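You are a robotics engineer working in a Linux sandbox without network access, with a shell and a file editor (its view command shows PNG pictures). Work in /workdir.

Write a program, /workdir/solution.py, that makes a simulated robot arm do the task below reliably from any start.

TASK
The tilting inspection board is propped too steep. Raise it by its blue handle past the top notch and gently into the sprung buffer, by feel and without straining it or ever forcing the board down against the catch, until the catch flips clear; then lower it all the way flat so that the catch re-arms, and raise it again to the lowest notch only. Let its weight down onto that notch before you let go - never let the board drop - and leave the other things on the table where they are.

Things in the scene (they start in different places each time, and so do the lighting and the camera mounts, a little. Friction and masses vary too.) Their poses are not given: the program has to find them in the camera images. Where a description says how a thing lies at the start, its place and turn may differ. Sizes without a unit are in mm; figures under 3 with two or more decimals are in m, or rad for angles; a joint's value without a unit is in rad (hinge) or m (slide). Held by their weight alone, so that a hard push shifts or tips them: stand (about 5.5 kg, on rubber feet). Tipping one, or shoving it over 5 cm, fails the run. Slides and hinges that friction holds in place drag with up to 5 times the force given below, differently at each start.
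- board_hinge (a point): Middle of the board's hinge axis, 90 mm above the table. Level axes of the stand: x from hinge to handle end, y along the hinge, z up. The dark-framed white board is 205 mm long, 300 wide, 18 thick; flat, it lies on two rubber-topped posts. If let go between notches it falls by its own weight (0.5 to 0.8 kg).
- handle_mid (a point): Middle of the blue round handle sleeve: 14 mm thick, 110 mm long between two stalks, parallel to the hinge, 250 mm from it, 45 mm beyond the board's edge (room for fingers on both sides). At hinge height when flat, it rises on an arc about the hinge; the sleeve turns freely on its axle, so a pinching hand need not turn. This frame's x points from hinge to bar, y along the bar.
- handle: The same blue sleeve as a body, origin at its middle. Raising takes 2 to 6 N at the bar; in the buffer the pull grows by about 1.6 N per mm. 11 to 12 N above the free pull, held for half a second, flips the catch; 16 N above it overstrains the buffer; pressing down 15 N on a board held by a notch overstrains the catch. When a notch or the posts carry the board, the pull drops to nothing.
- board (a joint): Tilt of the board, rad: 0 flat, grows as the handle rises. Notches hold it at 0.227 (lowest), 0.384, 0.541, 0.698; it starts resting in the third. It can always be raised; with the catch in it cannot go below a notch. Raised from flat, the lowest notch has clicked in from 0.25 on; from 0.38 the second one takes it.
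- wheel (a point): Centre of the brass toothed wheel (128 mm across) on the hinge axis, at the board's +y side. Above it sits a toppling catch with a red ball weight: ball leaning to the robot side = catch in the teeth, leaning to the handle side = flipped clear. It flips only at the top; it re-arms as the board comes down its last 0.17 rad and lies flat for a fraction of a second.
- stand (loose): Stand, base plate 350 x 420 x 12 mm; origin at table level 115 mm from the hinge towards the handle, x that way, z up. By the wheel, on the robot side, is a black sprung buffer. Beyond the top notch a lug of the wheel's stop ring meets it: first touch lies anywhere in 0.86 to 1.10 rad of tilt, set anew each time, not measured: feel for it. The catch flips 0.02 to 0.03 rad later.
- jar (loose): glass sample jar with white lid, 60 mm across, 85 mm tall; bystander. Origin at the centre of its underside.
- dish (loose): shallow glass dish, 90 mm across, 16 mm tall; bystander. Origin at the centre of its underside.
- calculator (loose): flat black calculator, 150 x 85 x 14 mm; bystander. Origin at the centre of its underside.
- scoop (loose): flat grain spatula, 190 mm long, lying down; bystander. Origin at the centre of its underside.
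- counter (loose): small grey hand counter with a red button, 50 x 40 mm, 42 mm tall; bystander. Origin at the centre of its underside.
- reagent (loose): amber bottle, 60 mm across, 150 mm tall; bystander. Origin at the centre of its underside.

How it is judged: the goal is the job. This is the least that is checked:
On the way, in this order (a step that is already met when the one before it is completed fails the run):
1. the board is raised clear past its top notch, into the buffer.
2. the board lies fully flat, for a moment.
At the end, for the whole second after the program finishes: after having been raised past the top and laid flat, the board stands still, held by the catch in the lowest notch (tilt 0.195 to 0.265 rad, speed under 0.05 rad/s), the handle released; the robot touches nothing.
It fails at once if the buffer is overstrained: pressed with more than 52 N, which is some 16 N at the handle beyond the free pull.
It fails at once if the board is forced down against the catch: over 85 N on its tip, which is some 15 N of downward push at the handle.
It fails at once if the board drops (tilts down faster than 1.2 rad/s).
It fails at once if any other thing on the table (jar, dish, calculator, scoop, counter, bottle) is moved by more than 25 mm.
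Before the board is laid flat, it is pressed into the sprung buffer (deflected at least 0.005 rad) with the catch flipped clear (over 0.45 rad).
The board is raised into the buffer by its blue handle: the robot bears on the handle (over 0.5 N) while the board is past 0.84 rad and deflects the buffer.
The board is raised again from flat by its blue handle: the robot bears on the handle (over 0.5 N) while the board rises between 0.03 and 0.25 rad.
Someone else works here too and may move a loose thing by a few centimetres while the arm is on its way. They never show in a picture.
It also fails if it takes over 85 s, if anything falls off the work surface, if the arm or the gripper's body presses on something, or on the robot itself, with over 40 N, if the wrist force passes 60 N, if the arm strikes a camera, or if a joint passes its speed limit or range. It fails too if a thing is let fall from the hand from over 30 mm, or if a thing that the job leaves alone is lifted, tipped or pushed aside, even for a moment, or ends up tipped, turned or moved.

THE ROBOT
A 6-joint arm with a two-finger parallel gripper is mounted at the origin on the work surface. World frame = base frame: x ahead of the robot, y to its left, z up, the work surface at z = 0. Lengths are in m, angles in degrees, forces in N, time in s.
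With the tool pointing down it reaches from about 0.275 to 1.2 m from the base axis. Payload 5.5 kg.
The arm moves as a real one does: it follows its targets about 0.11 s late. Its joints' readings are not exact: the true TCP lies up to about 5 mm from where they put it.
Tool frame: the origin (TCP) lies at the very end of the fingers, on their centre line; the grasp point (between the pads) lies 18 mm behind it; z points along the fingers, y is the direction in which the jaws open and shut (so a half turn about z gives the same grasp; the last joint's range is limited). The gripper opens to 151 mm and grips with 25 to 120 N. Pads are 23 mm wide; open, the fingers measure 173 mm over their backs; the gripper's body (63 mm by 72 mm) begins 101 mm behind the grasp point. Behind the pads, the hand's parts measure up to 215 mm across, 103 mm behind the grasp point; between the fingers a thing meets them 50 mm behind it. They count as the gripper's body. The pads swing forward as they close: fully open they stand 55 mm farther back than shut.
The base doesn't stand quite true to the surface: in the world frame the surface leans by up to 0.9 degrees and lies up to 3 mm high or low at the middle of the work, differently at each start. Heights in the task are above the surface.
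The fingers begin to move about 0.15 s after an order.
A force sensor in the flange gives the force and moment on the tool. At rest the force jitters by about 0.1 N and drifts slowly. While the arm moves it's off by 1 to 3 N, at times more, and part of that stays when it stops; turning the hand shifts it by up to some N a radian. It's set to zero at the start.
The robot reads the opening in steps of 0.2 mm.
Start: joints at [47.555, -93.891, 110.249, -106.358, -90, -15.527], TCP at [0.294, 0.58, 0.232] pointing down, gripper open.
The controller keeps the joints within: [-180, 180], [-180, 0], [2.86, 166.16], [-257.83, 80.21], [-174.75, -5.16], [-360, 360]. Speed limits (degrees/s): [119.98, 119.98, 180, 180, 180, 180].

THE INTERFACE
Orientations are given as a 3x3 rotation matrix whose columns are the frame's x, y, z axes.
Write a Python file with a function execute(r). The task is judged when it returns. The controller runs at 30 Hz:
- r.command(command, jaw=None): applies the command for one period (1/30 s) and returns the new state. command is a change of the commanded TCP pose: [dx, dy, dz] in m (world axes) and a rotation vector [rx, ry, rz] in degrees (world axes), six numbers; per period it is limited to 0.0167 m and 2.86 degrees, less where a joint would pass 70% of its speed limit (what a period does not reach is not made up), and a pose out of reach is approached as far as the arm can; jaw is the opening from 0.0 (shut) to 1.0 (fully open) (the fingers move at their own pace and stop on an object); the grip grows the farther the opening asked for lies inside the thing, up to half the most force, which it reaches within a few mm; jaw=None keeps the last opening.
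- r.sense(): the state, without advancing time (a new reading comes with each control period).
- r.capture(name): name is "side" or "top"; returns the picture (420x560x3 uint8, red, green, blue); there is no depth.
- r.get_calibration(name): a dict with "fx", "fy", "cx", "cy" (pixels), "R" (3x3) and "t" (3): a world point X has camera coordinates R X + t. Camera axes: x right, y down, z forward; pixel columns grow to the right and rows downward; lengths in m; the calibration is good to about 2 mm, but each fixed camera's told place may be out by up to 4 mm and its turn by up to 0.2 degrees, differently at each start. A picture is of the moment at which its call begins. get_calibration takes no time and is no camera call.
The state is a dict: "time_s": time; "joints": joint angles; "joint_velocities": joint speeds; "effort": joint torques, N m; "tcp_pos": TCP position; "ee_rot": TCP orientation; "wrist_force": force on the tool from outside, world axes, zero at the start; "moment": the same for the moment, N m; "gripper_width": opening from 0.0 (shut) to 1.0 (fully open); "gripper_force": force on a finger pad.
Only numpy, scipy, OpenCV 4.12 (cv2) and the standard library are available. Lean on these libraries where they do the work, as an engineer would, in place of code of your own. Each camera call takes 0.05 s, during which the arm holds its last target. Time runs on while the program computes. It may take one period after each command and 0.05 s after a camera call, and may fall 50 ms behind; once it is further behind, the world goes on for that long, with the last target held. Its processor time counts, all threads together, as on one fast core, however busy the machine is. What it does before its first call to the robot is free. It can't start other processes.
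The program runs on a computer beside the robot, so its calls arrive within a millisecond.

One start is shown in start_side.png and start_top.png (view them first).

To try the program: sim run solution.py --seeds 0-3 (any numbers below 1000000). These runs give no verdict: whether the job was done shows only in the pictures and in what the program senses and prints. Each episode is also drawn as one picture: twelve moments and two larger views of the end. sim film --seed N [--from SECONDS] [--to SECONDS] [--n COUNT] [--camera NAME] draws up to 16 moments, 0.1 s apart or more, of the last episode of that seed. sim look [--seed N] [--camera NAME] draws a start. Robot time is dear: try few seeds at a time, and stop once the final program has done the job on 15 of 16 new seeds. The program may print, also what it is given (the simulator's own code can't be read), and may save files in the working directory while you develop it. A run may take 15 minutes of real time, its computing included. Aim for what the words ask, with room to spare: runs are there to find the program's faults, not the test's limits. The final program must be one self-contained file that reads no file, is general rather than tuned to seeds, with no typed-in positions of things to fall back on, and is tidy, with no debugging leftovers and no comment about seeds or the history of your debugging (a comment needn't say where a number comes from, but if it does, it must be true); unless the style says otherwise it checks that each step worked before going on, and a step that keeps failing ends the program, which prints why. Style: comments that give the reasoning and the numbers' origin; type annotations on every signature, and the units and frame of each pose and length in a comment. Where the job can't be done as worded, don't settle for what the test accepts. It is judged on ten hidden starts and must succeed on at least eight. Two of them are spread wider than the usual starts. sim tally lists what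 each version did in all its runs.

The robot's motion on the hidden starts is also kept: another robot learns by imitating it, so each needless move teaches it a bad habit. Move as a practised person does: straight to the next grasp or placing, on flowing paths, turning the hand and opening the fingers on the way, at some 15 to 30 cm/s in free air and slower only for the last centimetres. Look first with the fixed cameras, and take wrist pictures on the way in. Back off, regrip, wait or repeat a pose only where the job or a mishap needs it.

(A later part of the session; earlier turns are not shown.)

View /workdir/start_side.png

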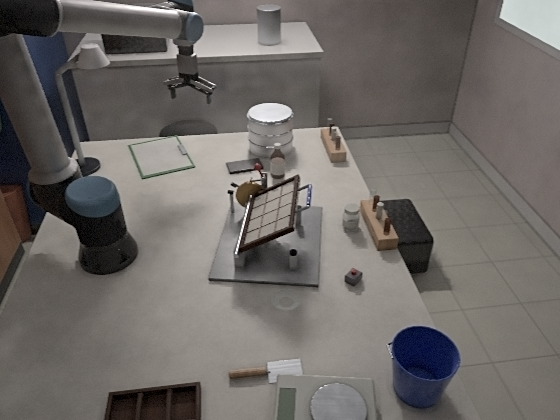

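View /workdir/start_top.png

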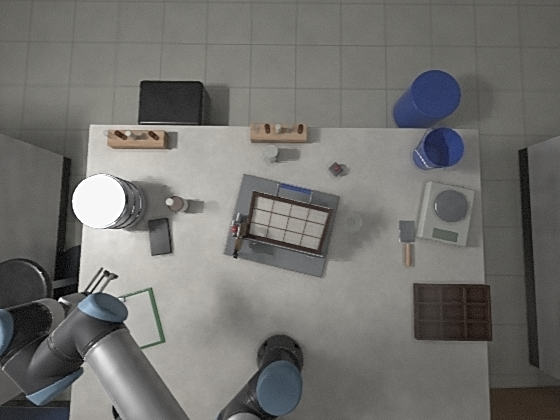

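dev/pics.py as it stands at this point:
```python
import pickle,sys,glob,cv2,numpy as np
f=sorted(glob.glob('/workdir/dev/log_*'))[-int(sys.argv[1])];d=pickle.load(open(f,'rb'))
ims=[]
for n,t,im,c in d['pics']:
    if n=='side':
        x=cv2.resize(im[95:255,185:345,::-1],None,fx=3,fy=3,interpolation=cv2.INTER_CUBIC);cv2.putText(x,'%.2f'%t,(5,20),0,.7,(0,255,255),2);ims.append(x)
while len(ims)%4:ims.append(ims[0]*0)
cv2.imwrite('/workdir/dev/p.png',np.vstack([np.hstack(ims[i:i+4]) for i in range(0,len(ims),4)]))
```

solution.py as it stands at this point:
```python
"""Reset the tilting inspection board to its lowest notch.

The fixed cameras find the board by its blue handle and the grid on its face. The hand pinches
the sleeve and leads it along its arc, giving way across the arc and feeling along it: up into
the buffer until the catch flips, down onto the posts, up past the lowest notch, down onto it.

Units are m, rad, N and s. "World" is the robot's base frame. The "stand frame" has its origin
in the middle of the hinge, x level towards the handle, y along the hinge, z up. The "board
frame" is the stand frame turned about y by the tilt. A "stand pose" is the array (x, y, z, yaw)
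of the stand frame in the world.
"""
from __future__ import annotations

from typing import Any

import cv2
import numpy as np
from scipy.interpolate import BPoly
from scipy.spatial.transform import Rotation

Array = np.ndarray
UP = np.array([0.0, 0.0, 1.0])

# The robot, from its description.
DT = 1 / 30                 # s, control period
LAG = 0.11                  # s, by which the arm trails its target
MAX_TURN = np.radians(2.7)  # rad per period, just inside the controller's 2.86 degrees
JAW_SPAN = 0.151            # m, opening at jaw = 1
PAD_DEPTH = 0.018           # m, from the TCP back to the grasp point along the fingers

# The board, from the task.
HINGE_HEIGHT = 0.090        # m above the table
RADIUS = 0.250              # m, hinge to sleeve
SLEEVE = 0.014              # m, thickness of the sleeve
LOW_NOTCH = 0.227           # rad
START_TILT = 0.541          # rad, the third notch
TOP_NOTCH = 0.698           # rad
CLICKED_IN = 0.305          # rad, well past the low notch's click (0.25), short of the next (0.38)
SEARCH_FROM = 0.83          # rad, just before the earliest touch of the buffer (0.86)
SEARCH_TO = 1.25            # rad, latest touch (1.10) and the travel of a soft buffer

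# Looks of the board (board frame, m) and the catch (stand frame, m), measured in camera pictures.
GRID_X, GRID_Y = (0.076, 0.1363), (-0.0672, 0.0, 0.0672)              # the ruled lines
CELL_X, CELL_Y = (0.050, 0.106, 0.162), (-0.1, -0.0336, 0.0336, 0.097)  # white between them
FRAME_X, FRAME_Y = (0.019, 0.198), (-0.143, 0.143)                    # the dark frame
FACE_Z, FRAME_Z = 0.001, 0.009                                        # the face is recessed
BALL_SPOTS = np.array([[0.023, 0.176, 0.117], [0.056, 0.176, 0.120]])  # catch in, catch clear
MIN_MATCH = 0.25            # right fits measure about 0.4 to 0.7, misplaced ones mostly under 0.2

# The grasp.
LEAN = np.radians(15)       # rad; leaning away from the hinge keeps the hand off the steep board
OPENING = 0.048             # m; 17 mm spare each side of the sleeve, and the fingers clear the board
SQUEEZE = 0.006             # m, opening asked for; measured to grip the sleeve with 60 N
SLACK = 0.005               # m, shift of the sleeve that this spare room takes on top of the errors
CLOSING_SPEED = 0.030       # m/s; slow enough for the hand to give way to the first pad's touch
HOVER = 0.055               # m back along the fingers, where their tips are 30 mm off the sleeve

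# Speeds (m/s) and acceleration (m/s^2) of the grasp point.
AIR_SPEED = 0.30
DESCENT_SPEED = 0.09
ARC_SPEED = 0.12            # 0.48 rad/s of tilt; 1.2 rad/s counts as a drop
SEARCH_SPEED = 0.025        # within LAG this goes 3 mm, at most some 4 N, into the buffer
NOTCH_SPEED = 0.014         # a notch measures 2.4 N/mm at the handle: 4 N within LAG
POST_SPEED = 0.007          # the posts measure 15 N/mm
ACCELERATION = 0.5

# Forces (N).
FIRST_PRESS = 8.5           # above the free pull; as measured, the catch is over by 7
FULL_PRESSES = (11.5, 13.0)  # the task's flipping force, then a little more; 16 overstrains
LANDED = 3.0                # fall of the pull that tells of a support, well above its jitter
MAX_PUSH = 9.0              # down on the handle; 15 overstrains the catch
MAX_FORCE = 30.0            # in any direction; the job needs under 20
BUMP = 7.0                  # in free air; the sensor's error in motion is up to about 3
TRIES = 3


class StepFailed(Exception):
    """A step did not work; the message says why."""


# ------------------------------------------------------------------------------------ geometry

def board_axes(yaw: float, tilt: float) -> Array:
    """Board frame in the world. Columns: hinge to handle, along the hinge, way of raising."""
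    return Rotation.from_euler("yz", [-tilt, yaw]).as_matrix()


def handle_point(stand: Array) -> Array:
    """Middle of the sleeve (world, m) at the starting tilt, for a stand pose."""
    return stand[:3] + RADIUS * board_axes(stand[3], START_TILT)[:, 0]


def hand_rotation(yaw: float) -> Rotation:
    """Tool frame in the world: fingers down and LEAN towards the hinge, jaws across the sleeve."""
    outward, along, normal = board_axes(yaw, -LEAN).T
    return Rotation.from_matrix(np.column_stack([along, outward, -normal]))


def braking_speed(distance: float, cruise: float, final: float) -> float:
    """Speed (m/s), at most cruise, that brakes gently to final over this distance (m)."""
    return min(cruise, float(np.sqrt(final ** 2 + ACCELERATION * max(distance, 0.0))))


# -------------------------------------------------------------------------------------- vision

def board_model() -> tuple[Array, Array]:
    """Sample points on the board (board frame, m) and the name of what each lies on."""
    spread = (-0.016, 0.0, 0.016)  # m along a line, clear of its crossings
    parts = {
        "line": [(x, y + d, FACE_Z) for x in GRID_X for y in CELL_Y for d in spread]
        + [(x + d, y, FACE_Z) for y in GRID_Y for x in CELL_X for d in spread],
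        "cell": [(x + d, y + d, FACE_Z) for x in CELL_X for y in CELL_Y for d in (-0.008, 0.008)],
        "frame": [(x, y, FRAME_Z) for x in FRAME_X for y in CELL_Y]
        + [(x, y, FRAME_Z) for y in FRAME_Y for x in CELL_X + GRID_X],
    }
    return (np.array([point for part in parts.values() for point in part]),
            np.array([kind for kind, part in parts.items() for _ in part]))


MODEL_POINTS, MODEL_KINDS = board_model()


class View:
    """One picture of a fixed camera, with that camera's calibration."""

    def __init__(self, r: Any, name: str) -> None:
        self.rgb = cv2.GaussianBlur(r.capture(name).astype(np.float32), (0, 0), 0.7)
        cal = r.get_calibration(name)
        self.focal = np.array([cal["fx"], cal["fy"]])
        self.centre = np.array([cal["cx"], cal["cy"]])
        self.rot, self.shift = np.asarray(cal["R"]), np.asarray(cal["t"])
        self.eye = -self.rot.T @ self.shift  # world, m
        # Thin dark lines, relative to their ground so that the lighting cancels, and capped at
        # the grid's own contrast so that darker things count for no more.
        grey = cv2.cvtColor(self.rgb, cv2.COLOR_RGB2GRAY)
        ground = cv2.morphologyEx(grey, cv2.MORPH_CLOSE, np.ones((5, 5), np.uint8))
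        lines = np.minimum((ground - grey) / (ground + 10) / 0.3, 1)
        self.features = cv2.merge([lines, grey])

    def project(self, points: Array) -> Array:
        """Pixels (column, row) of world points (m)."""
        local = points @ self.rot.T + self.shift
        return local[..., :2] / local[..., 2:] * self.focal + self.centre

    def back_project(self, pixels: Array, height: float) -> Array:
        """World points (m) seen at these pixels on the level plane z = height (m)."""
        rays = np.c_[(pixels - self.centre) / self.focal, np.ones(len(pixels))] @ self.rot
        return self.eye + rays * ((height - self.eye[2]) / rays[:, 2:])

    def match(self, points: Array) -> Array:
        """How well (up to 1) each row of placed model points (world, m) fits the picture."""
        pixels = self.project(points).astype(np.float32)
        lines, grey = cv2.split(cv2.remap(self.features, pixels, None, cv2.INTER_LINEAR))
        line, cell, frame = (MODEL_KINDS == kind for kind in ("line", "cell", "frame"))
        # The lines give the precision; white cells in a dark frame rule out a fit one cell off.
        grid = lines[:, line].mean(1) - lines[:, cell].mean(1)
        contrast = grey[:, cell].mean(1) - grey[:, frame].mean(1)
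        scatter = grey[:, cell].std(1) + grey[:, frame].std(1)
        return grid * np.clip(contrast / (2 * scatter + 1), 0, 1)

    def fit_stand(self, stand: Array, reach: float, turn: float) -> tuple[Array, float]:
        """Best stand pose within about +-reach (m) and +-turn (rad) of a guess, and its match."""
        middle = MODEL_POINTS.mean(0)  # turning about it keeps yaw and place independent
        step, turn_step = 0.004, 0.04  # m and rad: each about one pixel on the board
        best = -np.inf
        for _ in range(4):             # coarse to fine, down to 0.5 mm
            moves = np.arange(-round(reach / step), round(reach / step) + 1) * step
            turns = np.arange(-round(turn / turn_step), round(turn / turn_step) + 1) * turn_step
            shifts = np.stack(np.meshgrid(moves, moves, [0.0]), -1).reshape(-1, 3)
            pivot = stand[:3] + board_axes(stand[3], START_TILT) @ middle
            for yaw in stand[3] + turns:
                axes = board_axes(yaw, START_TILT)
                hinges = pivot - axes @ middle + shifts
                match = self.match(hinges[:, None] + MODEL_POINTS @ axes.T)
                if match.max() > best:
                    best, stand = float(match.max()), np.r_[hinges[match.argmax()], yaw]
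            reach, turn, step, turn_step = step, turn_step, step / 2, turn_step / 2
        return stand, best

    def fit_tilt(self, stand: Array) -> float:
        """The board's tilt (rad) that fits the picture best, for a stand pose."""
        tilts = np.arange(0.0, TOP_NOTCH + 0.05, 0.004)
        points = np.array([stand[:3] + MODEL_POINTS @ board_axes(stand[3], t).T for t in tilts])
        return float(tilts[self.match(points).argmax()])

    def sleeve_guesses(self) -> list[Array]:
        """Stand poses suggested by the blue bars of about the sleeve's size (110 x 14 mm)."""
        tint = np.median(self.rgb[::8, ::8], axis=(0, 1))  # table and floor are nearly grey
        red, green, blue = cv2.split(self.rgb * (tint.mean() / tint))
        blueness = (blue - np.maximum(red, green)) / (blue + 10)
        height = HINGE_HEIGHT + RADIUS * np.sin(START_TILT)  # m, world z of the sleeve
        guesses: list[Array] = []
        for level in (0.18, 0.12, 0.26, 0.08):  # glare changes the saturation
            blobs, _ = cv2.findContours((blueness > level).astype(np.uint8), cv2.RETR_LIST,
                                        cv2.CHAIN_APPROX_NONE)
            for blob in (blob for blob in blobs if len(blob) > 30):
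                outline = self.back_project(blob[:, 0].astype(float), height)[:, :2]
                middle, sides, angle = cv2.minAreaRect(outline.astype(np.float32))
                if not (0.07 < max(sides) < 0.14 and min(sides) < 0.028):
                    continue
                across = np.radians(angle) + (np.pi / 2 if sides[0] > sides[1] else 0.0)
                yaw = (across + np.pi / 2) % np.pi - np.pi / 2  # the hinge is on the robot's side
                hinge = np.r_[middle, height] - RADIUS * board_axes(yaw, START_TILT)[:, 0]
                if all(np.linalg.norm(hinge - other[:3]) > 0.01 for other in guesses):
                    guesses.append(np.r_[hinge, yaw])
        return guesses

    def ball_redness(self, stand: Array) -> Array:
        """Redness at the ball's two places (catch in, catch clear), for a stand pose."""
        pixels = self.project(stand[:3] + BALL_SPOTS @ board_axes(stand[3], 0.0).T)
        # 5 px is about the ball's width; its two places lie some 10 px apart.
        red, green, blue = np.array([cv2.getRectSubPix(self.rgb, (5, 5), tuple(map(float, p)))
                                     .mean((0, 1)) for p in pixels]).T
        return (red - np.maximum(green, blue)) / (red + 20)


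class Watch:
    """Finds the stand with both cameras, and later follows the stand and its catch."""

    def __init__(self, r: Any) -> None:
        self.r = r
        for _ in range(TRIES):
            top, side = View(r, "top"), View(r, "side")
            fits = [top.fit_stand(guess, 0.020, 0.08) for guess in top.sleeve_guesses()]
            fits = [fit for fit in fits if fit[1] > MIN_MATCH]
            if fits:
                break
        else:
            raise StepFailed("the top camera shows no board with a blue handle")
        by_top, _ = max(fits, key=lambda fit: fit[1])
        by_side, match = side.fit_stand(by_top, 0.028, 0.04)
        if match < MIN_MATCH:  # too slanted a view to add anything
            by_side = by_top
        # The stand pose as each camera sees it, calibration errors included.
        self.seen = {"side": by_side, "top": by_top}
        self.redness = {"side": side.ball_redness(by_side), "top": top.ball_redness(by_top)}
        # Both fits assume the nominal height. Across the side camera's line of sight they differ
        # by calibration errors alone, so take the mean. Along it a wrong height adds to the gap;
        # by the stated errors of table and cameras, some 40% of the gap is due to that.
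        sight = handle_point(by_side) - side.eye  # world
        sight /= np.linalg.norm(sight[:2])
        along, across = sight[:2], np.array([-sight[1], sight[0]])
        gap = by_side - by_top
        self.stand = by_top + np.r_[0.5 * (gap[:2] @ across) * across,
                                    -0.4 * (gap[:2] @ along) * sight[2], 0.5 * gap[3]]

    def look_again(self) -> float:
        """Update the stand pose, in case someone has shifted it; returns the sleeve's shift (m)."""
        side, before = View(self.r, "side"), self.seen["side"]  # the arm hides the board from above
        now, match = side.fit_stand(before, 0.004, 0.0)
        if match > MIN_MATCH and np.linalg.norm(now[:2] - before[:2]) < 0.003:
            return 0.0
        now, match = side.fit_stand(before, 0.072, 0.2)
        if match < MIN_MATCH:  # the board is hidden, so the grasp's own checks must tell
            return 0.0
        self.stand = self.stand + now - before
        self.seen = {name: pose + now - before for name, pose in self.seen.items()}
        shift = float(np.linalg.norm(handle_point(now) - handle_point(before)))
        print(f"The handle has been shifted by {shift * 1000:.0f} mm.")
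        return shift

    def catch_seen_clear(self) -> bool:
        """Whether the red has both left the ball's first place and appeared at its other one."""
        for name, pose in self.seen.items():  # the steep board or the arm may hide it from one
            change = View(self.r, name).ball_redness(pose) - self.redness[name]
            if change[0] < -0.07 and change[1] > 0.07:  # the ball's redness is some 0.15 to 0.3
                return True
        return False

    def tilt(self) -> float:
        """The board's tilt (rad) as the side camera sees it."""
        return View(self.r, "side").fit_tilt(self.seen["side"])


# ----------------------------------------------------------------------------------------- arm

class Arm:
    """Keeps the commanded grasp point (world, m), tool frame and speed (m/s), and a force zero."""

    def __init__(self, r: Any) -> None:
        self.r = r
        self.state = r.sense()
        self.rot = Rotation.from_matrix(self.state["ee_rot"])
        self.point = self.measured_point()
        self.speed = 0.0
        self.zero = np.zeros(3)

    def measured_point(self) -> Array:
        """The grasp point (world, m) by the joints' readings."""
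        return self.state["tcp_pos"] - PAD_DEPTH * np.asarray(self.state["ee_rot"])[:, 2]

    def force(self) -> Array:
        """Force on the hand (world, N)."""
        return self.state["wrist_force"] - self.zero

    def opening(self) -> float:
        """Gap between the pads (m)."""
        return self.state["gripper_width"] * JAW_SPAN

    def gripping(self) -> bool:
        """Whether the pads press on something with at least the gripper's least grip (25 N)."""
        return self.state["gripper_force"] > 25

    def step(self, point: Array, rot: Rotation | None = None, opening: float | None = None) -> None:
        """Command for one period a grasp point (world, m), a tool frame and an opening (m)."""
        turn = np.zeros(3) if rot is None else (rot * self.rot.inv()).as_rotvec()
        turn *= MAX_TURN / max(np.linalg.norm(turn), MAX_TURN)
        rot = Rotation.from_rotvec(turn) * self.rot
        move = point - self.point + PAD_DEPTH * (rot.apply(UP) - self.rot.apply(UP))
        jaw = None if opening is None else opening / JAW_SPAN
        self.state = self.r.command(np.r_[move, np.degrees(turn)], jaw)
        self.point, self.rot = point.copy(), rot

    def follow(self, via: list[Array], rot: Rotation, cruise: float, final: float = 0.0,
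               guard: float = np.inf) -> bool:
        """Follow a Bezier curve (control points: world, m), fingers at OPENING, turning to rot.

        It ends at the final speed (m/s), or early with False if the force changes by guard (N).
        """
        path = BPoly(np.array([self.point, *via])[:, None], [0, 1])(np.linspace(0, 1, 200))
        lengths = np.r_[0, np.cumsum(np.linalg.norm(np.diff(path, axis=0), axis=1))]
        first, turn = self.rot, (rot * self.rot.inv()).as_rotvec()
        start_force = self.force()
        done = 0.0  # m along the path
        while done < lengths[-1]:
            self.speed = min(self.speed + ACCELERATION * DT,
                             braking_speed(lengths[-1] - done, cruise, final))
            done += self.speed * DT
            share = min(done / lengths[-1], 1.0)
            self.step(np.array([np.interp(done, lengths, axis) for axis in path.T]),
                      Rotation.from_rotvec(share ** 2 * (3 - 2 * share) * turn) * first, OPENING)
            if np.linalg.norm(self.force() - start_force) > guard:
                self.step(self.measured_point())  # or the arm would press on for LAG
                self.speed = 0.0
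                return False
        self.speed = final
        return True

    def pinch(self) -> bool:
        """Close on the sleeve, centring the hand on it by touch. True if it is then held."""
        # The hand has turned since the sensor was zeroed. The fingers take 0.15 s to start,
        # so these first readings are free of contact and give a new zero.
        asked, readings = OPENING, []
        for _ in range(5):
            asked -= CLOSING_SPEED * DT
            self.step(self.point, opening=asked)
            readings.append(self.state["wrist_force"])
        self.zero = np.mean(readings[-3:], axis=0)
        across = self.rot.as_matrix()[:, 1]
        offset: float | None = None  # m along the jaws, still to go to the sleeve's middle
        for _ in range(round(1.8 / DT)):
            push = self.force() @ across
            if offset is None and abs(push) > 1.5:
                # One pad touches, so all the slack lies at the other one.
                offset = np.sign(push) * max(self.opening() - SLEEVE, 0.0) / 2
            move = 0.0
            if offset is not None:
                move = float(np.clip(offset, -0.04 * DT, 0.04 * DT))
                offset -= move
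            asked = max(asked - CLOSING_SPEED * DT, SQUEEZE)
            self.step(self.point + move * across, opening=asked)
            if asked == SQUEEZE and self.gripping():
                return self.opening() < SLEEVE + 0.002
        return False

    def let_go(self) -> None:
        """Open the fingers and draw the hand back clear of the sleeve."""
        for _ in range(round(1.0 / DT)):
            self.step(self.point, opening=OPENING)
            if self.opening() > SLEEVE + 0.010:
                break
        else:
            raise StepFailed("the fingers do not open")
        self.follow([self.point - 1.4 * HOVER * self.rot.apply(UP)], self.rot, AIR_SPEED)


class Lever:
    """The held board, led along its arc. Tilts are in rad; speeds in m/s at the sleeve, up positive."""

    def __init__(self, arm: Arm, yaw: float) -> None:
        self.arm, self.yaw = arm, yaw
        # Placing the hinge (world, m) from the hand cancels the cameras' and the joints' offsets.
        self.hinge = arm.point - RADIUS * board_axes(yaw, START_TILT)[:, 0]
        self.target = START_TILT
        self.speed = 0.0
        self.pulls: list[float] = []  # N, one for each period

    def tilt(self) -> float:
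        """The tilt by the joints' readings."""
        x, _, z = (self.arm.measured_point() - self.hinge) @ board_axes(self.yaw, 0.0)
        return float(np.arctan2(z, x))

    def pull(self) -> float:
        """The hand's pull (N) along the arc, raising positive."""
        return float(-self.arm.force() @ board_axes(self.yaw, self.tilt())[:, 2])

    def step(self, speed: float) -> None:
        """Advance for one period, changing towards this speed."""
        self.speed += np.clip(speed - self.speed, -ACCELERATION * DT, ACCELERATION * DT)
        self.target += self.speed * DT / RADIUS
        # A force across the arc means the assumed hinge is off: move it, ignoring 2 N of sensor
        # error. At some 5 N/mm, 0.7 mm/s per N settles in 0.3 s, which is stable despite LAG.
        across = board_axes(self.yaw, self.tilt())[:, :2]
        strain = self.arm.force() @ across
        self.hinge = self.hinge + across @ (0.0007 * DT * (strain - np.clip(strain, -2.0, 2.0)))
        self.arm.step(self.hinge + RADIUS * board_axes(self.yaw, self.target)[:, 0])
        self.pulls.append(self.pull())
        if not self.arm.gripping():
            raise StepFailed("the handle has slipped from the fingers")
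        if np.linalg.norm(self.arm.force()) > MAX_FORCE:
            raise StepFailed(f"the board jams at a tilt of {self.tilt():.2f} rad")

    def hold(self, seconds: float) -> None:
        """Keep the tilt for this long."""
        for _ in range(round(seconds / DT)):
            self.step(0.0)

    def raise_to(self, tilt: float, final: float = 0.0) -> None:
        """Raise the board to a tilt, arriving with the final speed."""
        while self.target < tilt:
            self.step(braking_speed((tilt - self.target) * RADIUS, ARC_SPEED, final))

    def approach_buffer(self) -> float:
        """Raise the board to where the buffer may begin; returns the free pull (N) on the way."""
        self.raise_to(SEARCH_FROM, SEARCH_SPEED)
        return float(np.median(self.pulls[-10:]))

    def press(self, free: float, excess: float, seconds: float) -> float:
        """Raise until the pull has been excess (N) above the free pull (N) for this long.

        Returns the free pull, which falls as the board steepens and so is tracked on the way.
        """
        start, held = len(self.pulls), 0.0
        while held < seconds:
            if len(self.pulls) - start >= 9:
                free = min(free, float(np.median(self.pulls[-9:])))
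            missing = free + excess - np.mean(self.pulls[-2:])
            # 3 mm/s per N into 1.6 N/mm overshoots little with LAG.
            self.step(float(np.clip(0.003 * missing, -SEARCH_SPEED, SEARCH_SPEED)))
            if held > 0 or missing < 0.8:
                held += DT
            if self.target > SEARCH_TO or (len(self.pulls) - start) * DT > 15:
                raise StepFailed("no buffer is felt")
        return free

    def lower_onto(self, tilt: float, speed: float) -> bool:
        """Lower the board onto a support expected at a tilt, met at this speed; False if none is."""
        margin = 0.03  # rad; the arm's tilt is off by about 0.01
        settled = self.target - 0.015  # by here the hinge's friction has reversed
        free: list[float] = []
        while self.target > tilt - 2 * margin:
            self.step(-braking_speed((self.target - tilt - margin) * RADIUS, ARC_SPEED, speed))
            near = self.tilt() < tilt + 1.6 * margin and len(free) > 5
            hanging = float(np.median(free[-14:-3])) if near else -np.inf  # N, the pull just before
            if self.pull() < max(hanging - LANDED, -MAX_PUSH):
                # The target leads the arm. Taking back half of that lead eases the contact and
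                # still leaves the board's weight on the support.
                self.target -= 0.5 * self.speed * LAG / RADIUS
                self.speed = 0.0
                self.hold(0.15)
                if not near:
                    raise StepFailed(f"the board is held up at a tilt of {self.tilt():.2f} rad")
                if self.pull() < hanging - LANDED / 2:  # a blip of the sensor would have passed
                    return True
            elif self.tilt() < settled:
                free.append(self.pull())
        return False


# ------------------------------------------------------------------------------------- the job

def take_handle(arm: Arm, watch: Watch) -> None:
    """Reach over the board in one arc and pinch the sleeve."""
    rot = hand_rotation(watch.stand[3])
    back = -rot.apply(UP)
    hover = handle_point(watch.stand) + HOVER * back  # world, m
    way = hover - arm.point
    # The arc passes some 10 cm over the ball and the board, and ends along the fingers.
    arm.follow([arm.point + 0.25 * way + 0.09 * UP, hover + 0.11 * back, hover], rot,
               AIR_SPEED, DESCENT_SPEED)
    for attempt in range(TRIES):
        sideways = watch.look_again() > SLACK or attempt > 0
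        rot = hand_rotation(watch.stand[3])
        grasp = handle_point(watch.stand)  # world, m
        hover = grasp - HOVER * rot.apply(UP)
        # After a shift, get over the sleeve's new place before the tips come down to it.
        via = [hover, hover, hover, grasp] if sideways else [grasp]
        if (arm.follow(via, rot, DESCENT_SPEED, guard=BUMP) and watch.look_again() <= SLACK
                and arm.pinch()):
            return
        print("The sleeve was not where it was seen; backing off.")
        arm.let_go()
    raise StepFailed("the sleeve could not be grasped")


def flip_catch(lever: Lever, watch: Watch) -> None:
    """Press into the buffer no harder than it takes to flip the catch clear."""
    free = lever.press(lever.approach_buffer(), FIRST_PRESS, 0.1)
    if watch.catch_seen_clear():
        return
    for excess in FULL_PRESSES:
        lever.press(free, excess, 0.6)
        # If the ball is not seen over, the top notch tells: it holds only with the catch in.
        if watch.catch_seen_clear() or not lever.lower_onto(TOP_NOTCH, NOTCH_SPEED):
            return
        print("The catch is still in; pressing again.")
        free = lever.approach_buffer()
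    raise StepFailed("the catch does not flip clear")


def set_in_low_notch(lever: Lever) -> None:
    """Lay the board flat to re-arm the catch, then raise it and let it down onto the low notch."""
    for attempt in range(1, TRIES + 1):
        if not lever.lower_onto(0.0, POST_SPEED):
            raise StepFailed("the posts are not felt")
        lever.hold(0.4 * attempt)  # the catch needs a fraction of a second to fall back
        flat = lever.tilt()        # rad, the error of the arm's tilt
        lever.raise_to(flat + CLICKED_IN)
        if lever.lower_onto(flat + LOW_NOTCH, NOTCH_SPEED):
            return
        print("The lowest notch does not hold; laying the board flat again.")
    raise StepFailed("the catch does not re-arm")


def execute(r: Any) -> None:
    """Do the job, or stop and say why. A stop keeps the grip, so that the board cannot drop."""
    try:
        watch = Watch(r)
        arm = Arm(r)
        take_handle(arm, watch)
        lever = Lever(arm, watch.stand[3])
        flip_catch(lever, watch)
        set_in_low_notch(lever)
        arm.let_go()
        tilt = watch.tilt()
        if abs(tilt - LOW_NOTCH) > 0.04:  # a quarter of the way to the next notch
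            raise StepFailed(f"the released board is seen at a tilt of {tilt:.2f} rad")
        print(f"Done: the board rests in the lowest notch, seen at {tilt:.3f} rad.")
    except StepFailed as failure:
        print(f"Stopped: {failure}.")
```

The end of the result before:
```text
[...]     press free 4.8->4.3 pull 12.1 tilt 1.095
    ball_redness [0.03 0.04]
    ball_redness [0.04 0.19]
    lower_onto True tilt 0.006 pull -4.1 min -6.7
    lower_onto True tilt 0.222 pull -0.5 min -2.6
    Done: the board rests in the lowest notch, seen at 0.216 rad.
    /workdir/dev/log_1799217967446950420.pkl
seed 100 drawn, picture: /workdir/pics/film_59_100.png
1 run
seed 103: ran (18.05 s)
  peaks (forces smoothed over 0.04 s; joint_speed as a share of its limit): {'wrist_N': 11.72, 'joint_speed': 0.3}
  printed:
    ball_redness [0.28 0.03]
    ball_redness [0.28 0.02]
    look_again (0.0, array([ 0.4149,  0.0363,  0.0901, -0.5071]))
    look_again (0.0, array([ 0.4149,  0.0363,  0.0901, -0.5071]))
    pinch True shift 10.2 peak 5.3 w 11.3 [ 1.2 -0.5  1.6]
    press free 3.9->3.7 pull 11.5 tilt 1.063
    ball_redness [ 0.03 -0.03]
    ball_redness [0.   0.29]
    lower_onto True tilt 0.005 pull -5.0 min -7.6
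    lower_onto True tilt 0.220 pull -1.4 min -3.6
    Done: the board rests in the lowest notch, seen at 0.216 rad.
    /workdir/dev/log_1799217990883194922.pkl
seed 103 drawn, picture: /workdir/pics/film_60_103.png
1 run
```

```bash
cd /workdir; python3 - <<'E'
s=open('solution.py').read()
a=s.index("        now, match = side.fit_stand(before, 0.004");b=s.index("        self.stand = self.stand + now - before")
s=s[:a]+'''        _, in_place = side.fit_stand(before, 0.0, 0.0)
        if in_place > 0.7 * self.side_match:
            return 0.0
        now, match = side.fit_stand(before, 0.072, 0.2)
        # Without a clearly better fit, the hand merely hides some of the board.
        if match < max(1.5 * in_place, MIN_MATCH):
            return 0.0
'''+s[b:]
s=s.replace('''        by_side, match = side.fit_stand(by_top, 0.028, 0.04)
        if match < MIN_MATCH:''','''        by_side, self.side_match = side.fit_stand(by_top, 0.028, 0.04)
        if self.side_match < MIN_MATCH:''')
s=s.replace("MIN_MATCH = 0.25            # right fits measure about 0.4 to 0.7, misplaced ones mostly under 0.2","MIN_MATCH = 0.22            # right fits measure 0.3 to 0.7, misplaced ones mostly under 0.2")
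open('solution.py','w').write(s)
E
cat > dev/v4.py <<'E'
import sys,glob,pickle,time;sys.path.insert(0,'/workdir')
import solution as S
from solution import *
S.print=lambda *a:None
class F:
    def __init__(s,d):s.d=d
    def capture(s,n):return s.d[n][0]
    def get_calibration(s,n):return s.d[n][1]
rng=np.random.default_rng(0)
for f in sorted(glob.glob('/workdir/dev/log_*'))[1:]:
    p=pickle.load(open(f,'rb'))['pics'];o=[]
    for k in (2,3):
        e=[]
        for i in range(9):
            w=Watch(F({n:(im,c) for n,t,im,c in p[:2]}));true=handle_point(w.stand);w.r=F({'side':p[k][2:]})
            if i==0: o.append('%.2f/%.2f'%(View(w.r,'side').fit_stand(w.seen['side'],0,0)[1],w.side_match))
            a=rng.uniform(0,6.3);m=rng.uniform(.01,.055);d=np.array([m*np.cos(a),m*np.sin(a),0,rng.uniform(-.12,.12)])*(i>0)
            w.stand=w.stand+d;w.seen={n:q+d for n,q in w.seen.items()};w.look_again();e.append(np.linalg.norm(handle_point(w.stand)-true)*1e3)
        o.append('%.1f max %.1f |'%(e[0],max(e)))
    print(*o)
E
python3 dev/v4.py
```

```text
0.59/0.60 0.0 max 9.4 | 0.60/0.60 0.0 max 1.2 |
0.53/0.53 0.0 max 1.4 | 0.52/0.53 0.0 max 1.3 |
0.46/0.46 0.0 max 0.7 | 0.46/0.46 0.0 max 17.3 |
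0.68/0.63 0.0 max 0.4 | 0.68/0.63 0.0 max 11.3 |
0.64/0.64 0.0 max 0.7 | 0.63/0.64 0.0 max 0.6 |
0.47/0.50 0.0 max 16.4 | 0.47/0.50 0.0 max 0.4 |
0.50/0.51 0.0 max 12.2 | 0.51/0.51 0.0 max 11.7 |
0.63/0.62 0.0 max 3.0 | 0.50/0.62 0.0 max 1.5 |
0.52/0.52 0.0 max 1.1 | 0.46/0.52 0.0 max 2.2 |
0.63/0.62 0.0 max 1.0 | 0.42/0.62 0.0 max 7.2 |
0.52/0.52 0.0 max 15.1 | 0.48/0.52 0.0 max 2.0 |
```

```bash
cd /workdir; python3 - <<'E'
s=open('solution.py').read()
s=s.replace("in_place > 0.7 * self.side_match","in_place > 0.85 * self.side_match").replace("max(1.5 * in_place","max(1.2 * in_place")
open('solution.py','w').write(s)
s=open('dev/v4.py').read().replace("range(9)","range(16)").replace("uniform(.01,.055)","uniform(.006,.055)")
open('dev/v4.py','w').write(s)
E
python3 dev/v4.py
```

```text
0.59/0.60 0.0 max 8.7 | 0.60/0.60 0.0 max 1.4 |
0.53/0.53 0.0 max 1.4 | 0.52/0.53 0.0 max 12.7 |
0.46/0.46 0.0 max 14.1 | 0.46/0.46 0.0 max 1.0 |
0.68/0.63 0.0 max 0.7 | 0.68/0.63 0.0 max 9.3 |
0.64/0.64 0.0 max 7.2 | 0.63/0.64 0.0 max 0.7 |
0.47/0.50 0.0 max 5.3 | 0.47/0.50 0.0 max 13.7 |
0.50/0.51 0.0 max 0.8 | 0.51/0.51 0.0 max 15.8 |
0.63/0.62 0.0 max 0.9 | 0.50/0.62 0.0 max 18.2 |
0.52/0.52 0.0 max 14.1 | 0.46/0.52 0.0 max 16.4 |
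0.63/0.62 0.0 max 0.9 | 0.42/0.62 0.0 max 15.5 |
0.52/0.52 0.0 max 19.7 | 0.48/0.52 0.0 max 12.7 |
```

```bash
cd /workdir; sed -i 's|w.look_again();e.append(np.linalg.norm(handle_point(w.stand)-true)\*1e3)|old=w.seen["side"];sh=w.look_again();e.append(np.linalg.norm(handle_point(w.stand)-true)*1e3)\n            if e[-1]>4: v=View(w.r,"side");print("   ",d.round(3),"shift %.3f"%sh,"inplace %.2f"%v.fit_stand(old,0,0)[1],"wide %.2f"%v.fit_stand(old,.072,.2)[1],"err",((handle_point(w.stand)-true)@board_axes(w.stand[3],0)*1e3).round(1))|' dev/v4.py; python3 dev/v4.py
```

```text
    [ 0.005 -0.006  0.     0.055] shift 0.000 inplace 0.59 wide 0.59 err [5.8 6.5 0. ]
0.59/0.60 0.0 max 8.7 | 0.60/0.60 0.0 max 1.4 |
    [-0.011 -0.016  0.     0.049] shift 0.000 inplace 0.47 wide 0.52 err [-11.7  -4.9   0. ]
0.53/0.53 0.0 max 1.4 | 0.52/0.53 0.0 max 12.7 |
    [-0.006 -0.003  0.     0.065] shift 0.000 inplace 0.46 wide 0.46 err [-5.8 12.9  0. ]
0.46/0.46 0.0 max 14.1 | 0.46/0.46 0.0 max 1.0 |
    [-0.006 -0.002  0.     0.051] shift 0.000 inplace 0.68 wide 0.68 err [-5.4  7.5  0. ]
0.68/0.63 0.0 max 0.7 | 0.68/0.63 0.0 max 9.3 |
    [ 0.005  0.004  0.    -0.042] shift 0.000 inplace 0.64 wide 0.64 err [ 5.  -5.2  0. ]
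0.64/0.64 0.0 max 7.2 | 0.63/0.64 0.0 max 0.7 |
    [ 0.004  0.005  0.    -0.016] shift 0.000 inplace 0.47 wide 0.47 err [5.3 0.7 0. ]
    [ 0.009  0.013  0.    -0.016] shift 0.000 inplace 0.39 wide 0.47 err [11.8  7.  -0. ]
    [0.007 0.007 0.    0.008] shift 0.000 inplace 0.47 wide 0.47 err [ 8.5  6.5 -0. ]
    [-0.011  0.013  0.    -0.052] shift 0.000 inplace 0.39 wide 0.47 err [-7.4  3.8  0. ]
0.47/0.50 0.0 max 5.3 | 0.47/0.50 0.0 max 13.7 |
    [ 0.009 -0.002  0.     0.068] shift 0.000 inplace 0.49 wide 0.51 err [ 9.8 12.4 -0. ]
0.50/0.51 0.0 max 0.8 | 0.51/0.51 0.0 max 15.8 |
    [ 0.004 -0.009  0.     0.099] shift 0.000 inplace 0.45 wide 0.50 err [ 9.7 15.4  0. ]
0.63/0.62 0.0 max 0.9 | 0.50/0.62 0.0 max 18.2 |
    [ 0.011  0.001  0.    -0.081] shift 0.000 inplace 0.52 wide 0.52 err [  9.7 -10.2   0. ]
    [-0.011 -0.011  0.     0.045] shift 0.000 inplace 0.48 wide 0.52 err [-4.9 -5.   0. ]
    [ 0.003  0.012  0.    -0.09 ] shift 0.000 inplace 0.40 wide 0.46 err [-3.5 -7.7  0. ]
    [-0.008  0.002  0.     0.074] shift 0.000 inplace 0.42 wide 0.46 err [-7.5 14.5  0. ]
    [ 0.004 -0.005  0.     0.04 ] shift 0.000 inplace 0.46 wide 0.46 err [5.6 5.6 0. ]
0.52/0.52 0.0 max 14.1 | 0.46/0.52 0.0 max 16.4 |
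    [-0.006 -0.004  0.    -0.038] shift 0.000 inplace 0.42 wide 0.42 err [ -1.5 -15.4  -0. ]
    [-0.007 -0.007  0.     0.065] shift 0.000 inplace 0.42 wide 0.42 err [-1.1  4.2  0. ]
0.63/0.62 0.0 max 0.9 | 0.42/0.62 0.0 max 15.5 |
    [-0.011 -0.005  0.     0.034] shift 0.000 inplace 0.47 wide 0.52 err [-7.5 -2.   0. ]
    [-0.005  0.005  0.     0.079] shift 0.000 inplace 0.45 wide 0.52 err [-5.6 18.9  0. ]
    [0.008 0.009 0.    0.005] shift 0.000 inplace 0.40 wide 0.48 err [ 2.5 12.4  0. ]
0.52/0.52 0.0 max 19.7 | 0.48/0.52 0.0 max 12.7 |
```

```bash
cd /workdir; python3 - <<'E'
s=open('solution.py').read()
s=s.replace("        _, in_place = side.fit_stand(before, 0.0, 0.0)\n","        in_place = side.match(placed_model(before, START_TILT)[None])[0]\n")
s=s.replace('''MODEL_POINTS, MODEL_KINDS = board_model()
''','''MODEL_POINTS, MODEL_KINDS = board_model()


def placed_model(stand: Array, tilt: float) -> Array:
    """The model's points (world, m) for a stand pose and a tilt (rad)."""
    return stand[:3] + MODEL_POINTS @ board_axes(stand[3], tilt).T
''')
s=s.replace("np.array([stand[:3] + MODEL_POINTS @ board_axes(stand[3], t).T for t in tilts])","np.array([placed_model(stand, tilt) for tilt in tilts])")
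open('solution.py','w').write(s)
E
python3 dev/v4.py
```

```text
0.59/0.60 0.0 max 1.2 | 0.60/0.60 0.0 max 1.4 |
0.53/0.53 0.0 max 1.4 | 0.52/0.53 0.0 max 2.0 |
0.46/0.46 0.0 max 0.8 | 0.46/0.46 0.0 max 1.0 |
0.68/0.63 0.0 max 0.7 | 0.68/0.63 0.0 max 0.6 |
0.64/0.64 0.0 max 0.8 | 0.63/0.64 0.0 max 0.7 |
0.47/0.50 0.0 max 0.6 | 0.47/0.50 0.0 max 0.6 |
0.50/0.51 0.0 max 0.8 | 0.51/0.51 0.0 max 0.8 |
0.63/0.62 0.0 max 0.9 | 0.50/0.62 0.0 max 1.4 |
0.52/0.52 0.0 max 1.1 | 0.46/0.52 0.0 max 2.1 |
0.63/0.62 0.0 max 0.9 | 0.42/0.62 0.4 max 1.2 |
0.52/0.52 0.0 max 0.9 | 0.48/0.52 0.0 max 2.0 |
```

```bash
cd /workdir; sed -i 's/which the arm spares/which/' solution.py; sed -n 18,75p solution.py; awk 'length>104' solution.py; sim run solution.py --seeds 300-307 | grep -v -e drawn -e printed
```

```text
from scipy.interpolate import BPoly
from scipy.spatial.transform import Rotation

Array = np.ndarray
UP = np.array([0.0, 0.0, 1.0])

# The robot, from its description.
DT = 1 / 30                 # s, control period
LAG = 0.11                  # s, by which the arm trails its target
MAX_TURN = np.radians(2.7)  # rad per period, just inside the controller's 2.86 degrees
JAW_SPAN = 0.151            # m, opening at jaw = 1
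PAD_DEPTH = 0.018           # m, from the TCP back to the grasp point along the fingers

# The board, from the task.
HINGE_HEIGHT = 0.090        # m above the table
RADIUS = 0.250              # m, hinge to sleeve
SLEEVE = 0.014              # m, thickness of the sleeve
LOW_NOTCH = 0.227           # rad
START_TILT = 0.541          # rad, the third notch
TOP_NOTCH = 0.698           # rad
CLICKED_IN = 0.305          # rad, well past the low notch's click (0.25), short of the next (0.38)
SEARCH_FROM = 0.83          # rad, just before the earliest touch of the buffer (0.86)
SEARCH_TO = 1.25            # rad, latest touch (1.10) and the travel of a soft buffer

# Looks of the board (board frame, m) and the catch (stand frame, m), measured in camera pictures.
GRID_X, GRID_Y = (0.076, 0.1363), (-0.0672, 0.0, 0.0672)              # the ruled lines
CELL_X, CELL_Y = (0.050, 0.106, 0.162), (-0.1, -0.0336, 0.0336, 0.097)  # white between them
FRAME_X, FRAME_Y = (0.019, 0.198), (-0.143, 0.143)                    # the dark frame
FACE_Z, FRAME_Z = 0.001, 0.009                                        # the face is recessed
BALL_SPOTS = np.array([[0.023, 0.176, 0.117], [0.056, 0.176, 0.120]])  # catch in, catch clear
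MIN_MATCH = 0.22            # right fits measure 0.3 to 0.7, misplaced ones mostly under 0.2

# The grasp.
LEAN = np.radians(15)       # rad; leaning away from the hinge keeps the hand off the steep board
OPENING = 0.048             # m; 17 mm spare each side of the sleeve, and the fingers clear the board
SQUEEZE = 0.006             # m, opening asked for; measured to grip the sleeve with 60 N
SLACK = 0.005               # m, shift of the sleeve that this spare room takes on top of the errors
CLOSING_SPEED = 0.030       # m/s; slow enough for the hand to give way to the first pad's touch
HOVER = 0.055               # m back along the fingers, where their tips are 30 mm off the sleeve

# Speeds (m/s) and acceleration (m/s^2) of the grasp point.
AIR_SPEED = 0.30
DESCENT_SPEED = 0.09
ARC_SPEED = 0.12            # 0.48 rad/s of tilt; 1.2 rad/s counts as a drop
SEARCH_SPEED = 0.025        # within LAG this goes 3 mm, at most some 4 N, into the buffer
NOTCH_SPEED = 0.014         # a notch measures 2.4 N/mm at the handle: 4 N within LAG
POST_SPEED = 0.007          # the posts measure 15 N/mm
ACCELERATION = 0.5

# Forces (N).
FIRST_PRESS = 8.5           # above the free pull; as measured, the catch is over by 7
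FULL_PRESSES = (11.5, 13.0)  # the task's flipping force, then a little more; 16 overstrains
LANDED = 3.0                # fall of the pull that tells of a support, well above its jitter
MAX_PUSH = 9.0              # down on the handle; 15 overstrains the catch
MAX_FORCE = 30.0            # in any direction; the job needs under 20
BUMP = 7.0                  # in free air; the sensor's error in motion is up to about 3
TRIES = 3

seed 300: ran (18.93 s)
  peaks (forces smoothed over 0.04 s; joint_speed as a share of its limit): {'wrist_N': 11.67, 'joint_speed': 0.28}
    Done: the board rests in the lowest notch, seen at 0.224 rad.
seed 301: ran (16.23 s)
  peaks (forces smoothed over 0.04 s; joint_speed as a share of its limit): {'wrist_N': 10.83, 'joint_speed': 0.28}
    Done: the board rests in the lowest notch, seen at 0.228 rad.
seed 302: ran (16.83 s)
  peaks (forces smoothed over 0.04 s; joint_speed as a share of its limit): {'wrist_N': 11.56, 'joint_speed': 0.27}
    Done: the board rests in the lowest notch, seen at 0.228 rad.
seed 303: ran (17.57 s)
  peaks (forces smoothed over 0.04 s; joint_speed as a share of its limit): {'wrist_N': 11.77, 'joint_speed': 0.29}
    Done: the board rests in the lowest notch, seen at 0.228 rad.
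seed 304: ran (18.13 s)
  peaks (forces smoothed over 0.04 s; joint_speed as a share of its limit): {'wrist_N': 10.97, 'joint_speed': 0.27}
    Done: the board rests in the lowest notch, seen at 0.228 rad.
seed 305: ran (18.1 s)
  peaks (forces smoothed over 0.04 s; joint_speed as a share of its limit): {'wrist_N': 11.75, 'joint_speed': 0.28}
    Done: the board rests in the lowest notch, seen at 0.220 rad.
seed 306: ran (18.6 s)
  peaks (forces smoothed over 0.04 s; joint_speed as a share of its limit): {'wrist_N': 11.3, 'joint_speed': 0.28}
    Done: the board rests in the lowest notch, seen at 0.220 rad.
seed 307: ran (16.73 s)
  peaks (forces smoothed over 0.04 s; joint_speed as a share of its limit): {'wrist_N': 12.19, 'joint_speed': 0.28}
    Done: the board rests in the lowest notch, seen at 0.216 rad.
8 run
```

```bash
cd /workdir; sim run solution.py --seeds 308-315 | grep -v -e printed; sim tally | tail -15; sim film --seed 311 --n 16
```

```text
seed 308: ran (16.47 s)
  peaks (forces smoothed over 0.04 s; joint_speed as a share of its limit): {'wrist_N': 11.82, 'joint_speed': 0.29}
    Done: the board rests in the lowest notch, seen at 0.216 rad.
seed 309: ran (16.53 s)
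  peaks (forces smoothed over 0.04 s; joint_speed as a share of its limit): {'wrist_N': 11.3, 'joint_speed': 0.28}
    Done: the board rests in the lowest notch, seen at 0.224 rad.
seed 310: ran (17.67 s)
  peaks (forces smoothed over 0.04 s; joint_speed as a share of its limit): {'wrist_N': 11.46, 'joint_speed': 0.41}
    Done: the board rests in the lowest notch, seen at 0.216 rad.
seed 311: ran (18.4 s)
  peaks (forces smoothed over 0.04 s; joint_speed as a share of its limit): {'wrist_N': 10.77, 'joint_speed': 0.27}
    Done: the board rests in the lowest notch, seen at 0.224 rad.
seed 312: ran (18.0 s)
  peaks (forces smoothed over 0.04 s; joint_speed as a share of its limit): {'wrist_N': 11.18, 'joint_speed': 0.27}
    Done: the board rests in the lowest notch, seen at 0.220 rad.
seed 313: ran (17.8 s)
  peaks (forces smoothed over 0.04 s; joint_speed as a share of its limit): {'wrist_N': 10.51, 'joint_speed': 0.37}
    Done: the board rests in the lowest notch, seen at 0.228 rad.
seed 314: ran (18.25 s)
  peaks (forces smoothed over 0.04 s; joint_speed as a share of its limit): {'wrist_N': 9.97, 'joint_speed': 0.3}
    Done: the board rests in the lowest notch, seen at 0.224 rad.
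seed 315: ran (18.03 s)
  peaks (forces smoothed over 0.04 s; joint_speed as a share of its limit): {'wrist_N': 11.42, 'joint_speed': 0.27}
    Done: the board rests in the lowest notch, seen at 0.212 rad.
seed 308 drawn, picture: /workdir/pics/film_76_308.png
seed 309 drawn, picture: /workdir/pics/film_76_309.png
seed 310 drawn, picture: /workdir/pics/film_76_310.png
seed 311 drawn, picture: /workdir/pics/film_76_311.png
seed 312 drawn, picture: /workdir/pics/film_76_312.png
seed 313 drawn, picture: /workdir/pics/film_76_313.png
seed 314 drawn, picture: /workdir/pics/film_76_314.png
seed 315 drawn, picture: /workdir/pics/film_76_315.png
8 run
version 1, dev/grab.py: 2 runs, on seeds 0-1; peak wrist force 0 N, highest fall 0 mm, largest shift of a thing to be left alone 0 mm
version 2, dev/grab.py: 38 runs, on seeds 2-19,200-219; peak wrist force 0 N, highest fall 0 mm, largest shift of a thing to be left alone 0 mm
version 3, dev/run.py: 1 runs, on seeds 0; peak wrist force 22 N, highest fall 0 mm, largest shift of a thing to be left alone 0 mm
version 4, dev/run.py: 4 runs, on seeds 1-4; peak wrist force 11 N, highest fall 0 mm, largest shift of a thing to be left alone 0 mm
version 5, dev/f1.py: 1 runs, on seeds 5; peak wrist force 14 N, highest fall 0 mm, largest shift of a thing to be left alone 0 mm
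version 6, dev/f2.py: 1 runs, on seeds 6; peak wrist force 17 N, highest fall 0 mm, largest shift of a thing to be left alone 0 mm
version 7, dev/f3.py: 1 runs, on seeds 7; peak wrist force 10 N, highest fall 0 mm, largest shift of a thing to be left alone 0 mm
version 8, solution.py: 8 runs, on seeds 100-107; peak wrist force 16 N, highest fall 0 mm, largest shift of a thing to be left alone 0 mm
version 9, dev/run.py: 2 runs, on seeds 100,103; peak wrist force 16 N, highest fall 0 mm, largest shift of a thing to be left alone 0 mm
version 10, dev/run.py: 2 runs, on seeds 100,103; peak wrist force 13 N, highest fall 0 mm, largest shift of a thing to be left alone 0 mm
version 11, solution.py as it stands: 16 runs, on seeds 300-315; peak wrist force 12 N, highest fall 0 mm, largest shift of a thing to be left alone 0 mm
picture: /workdir/pics/part_0_311.png
```

View /workdir/pics/film_76_310.png

View /workdir/pics/part_0_311.png

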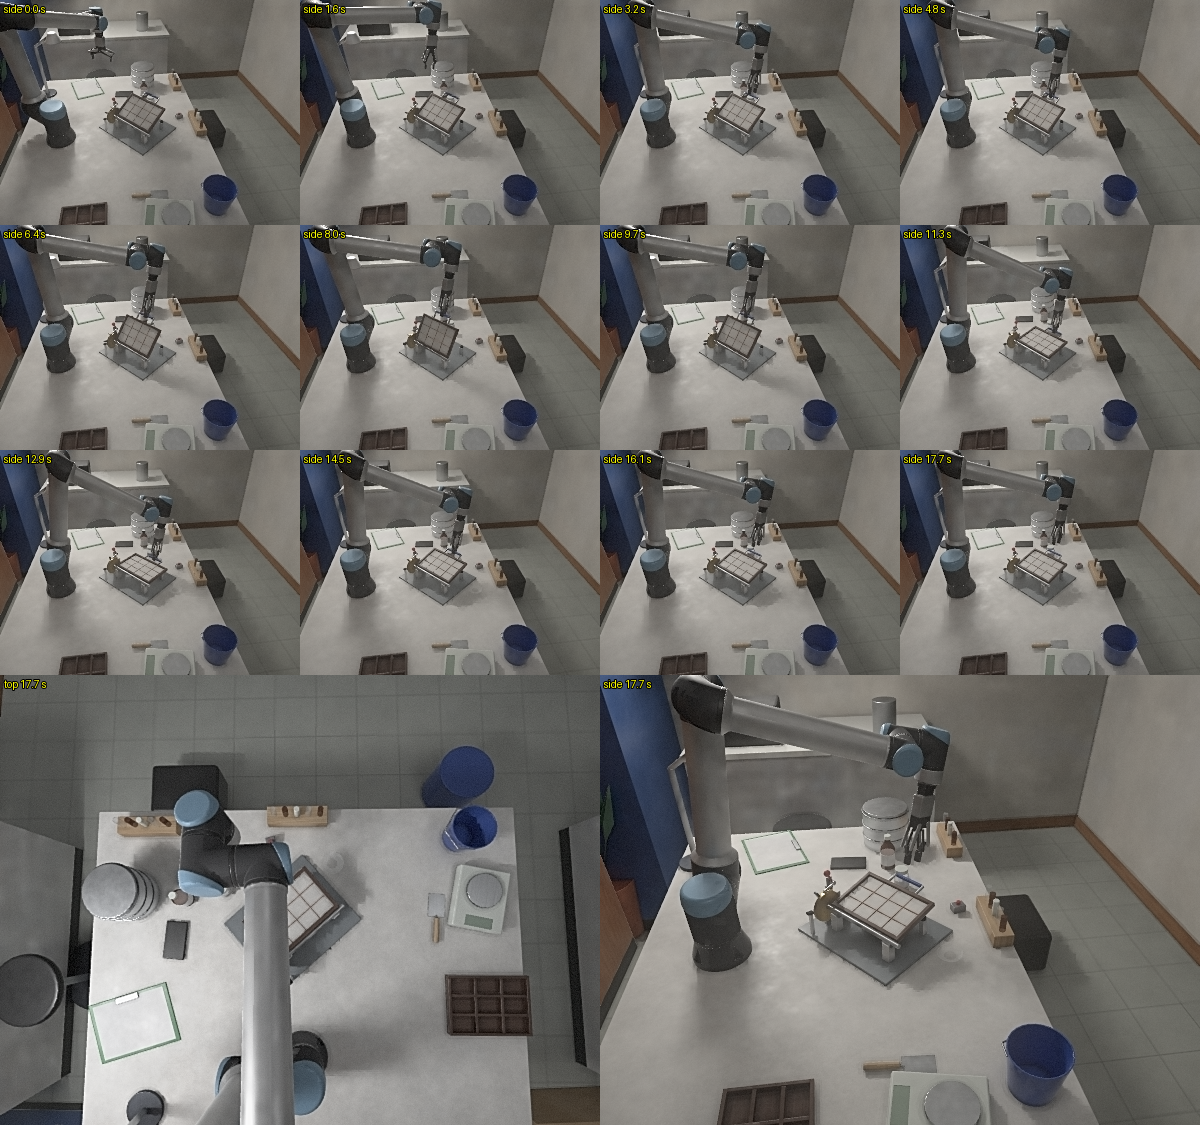

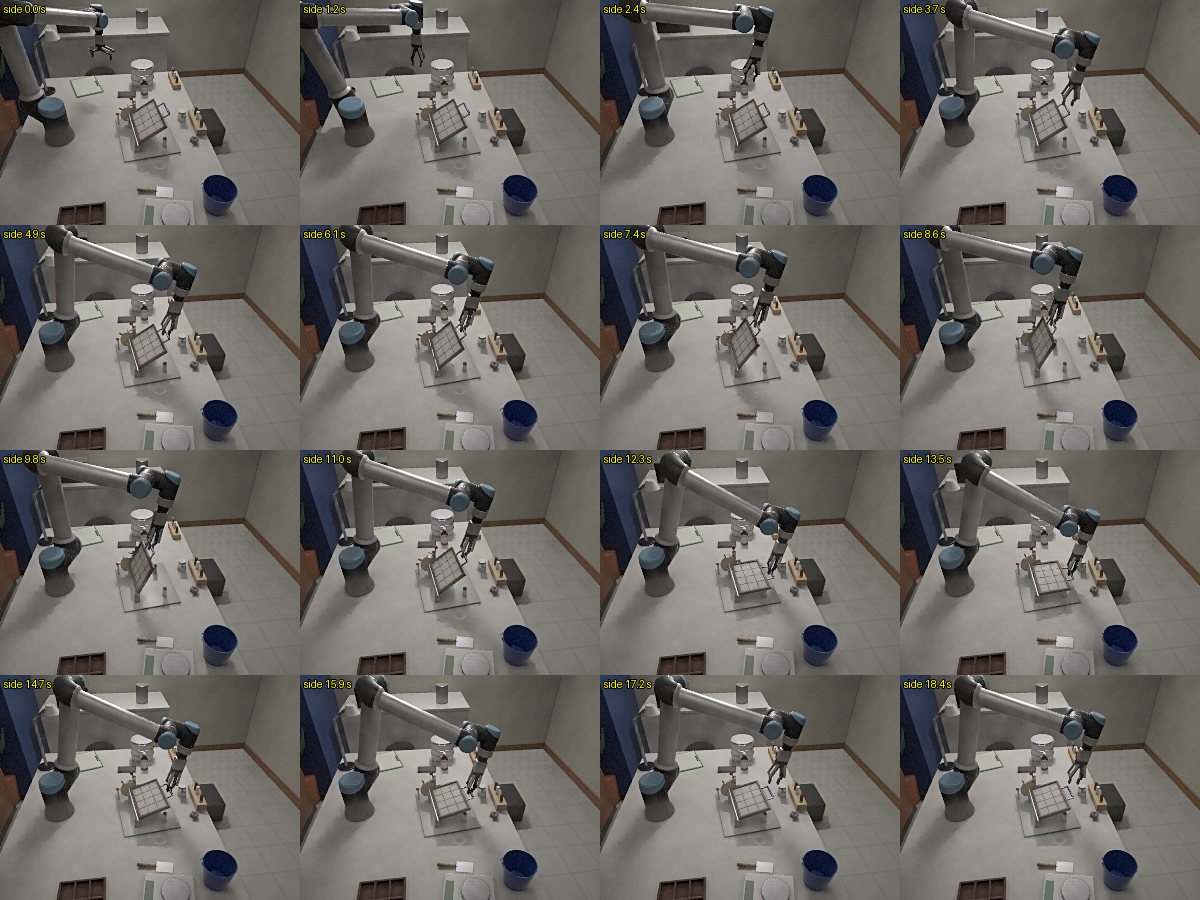

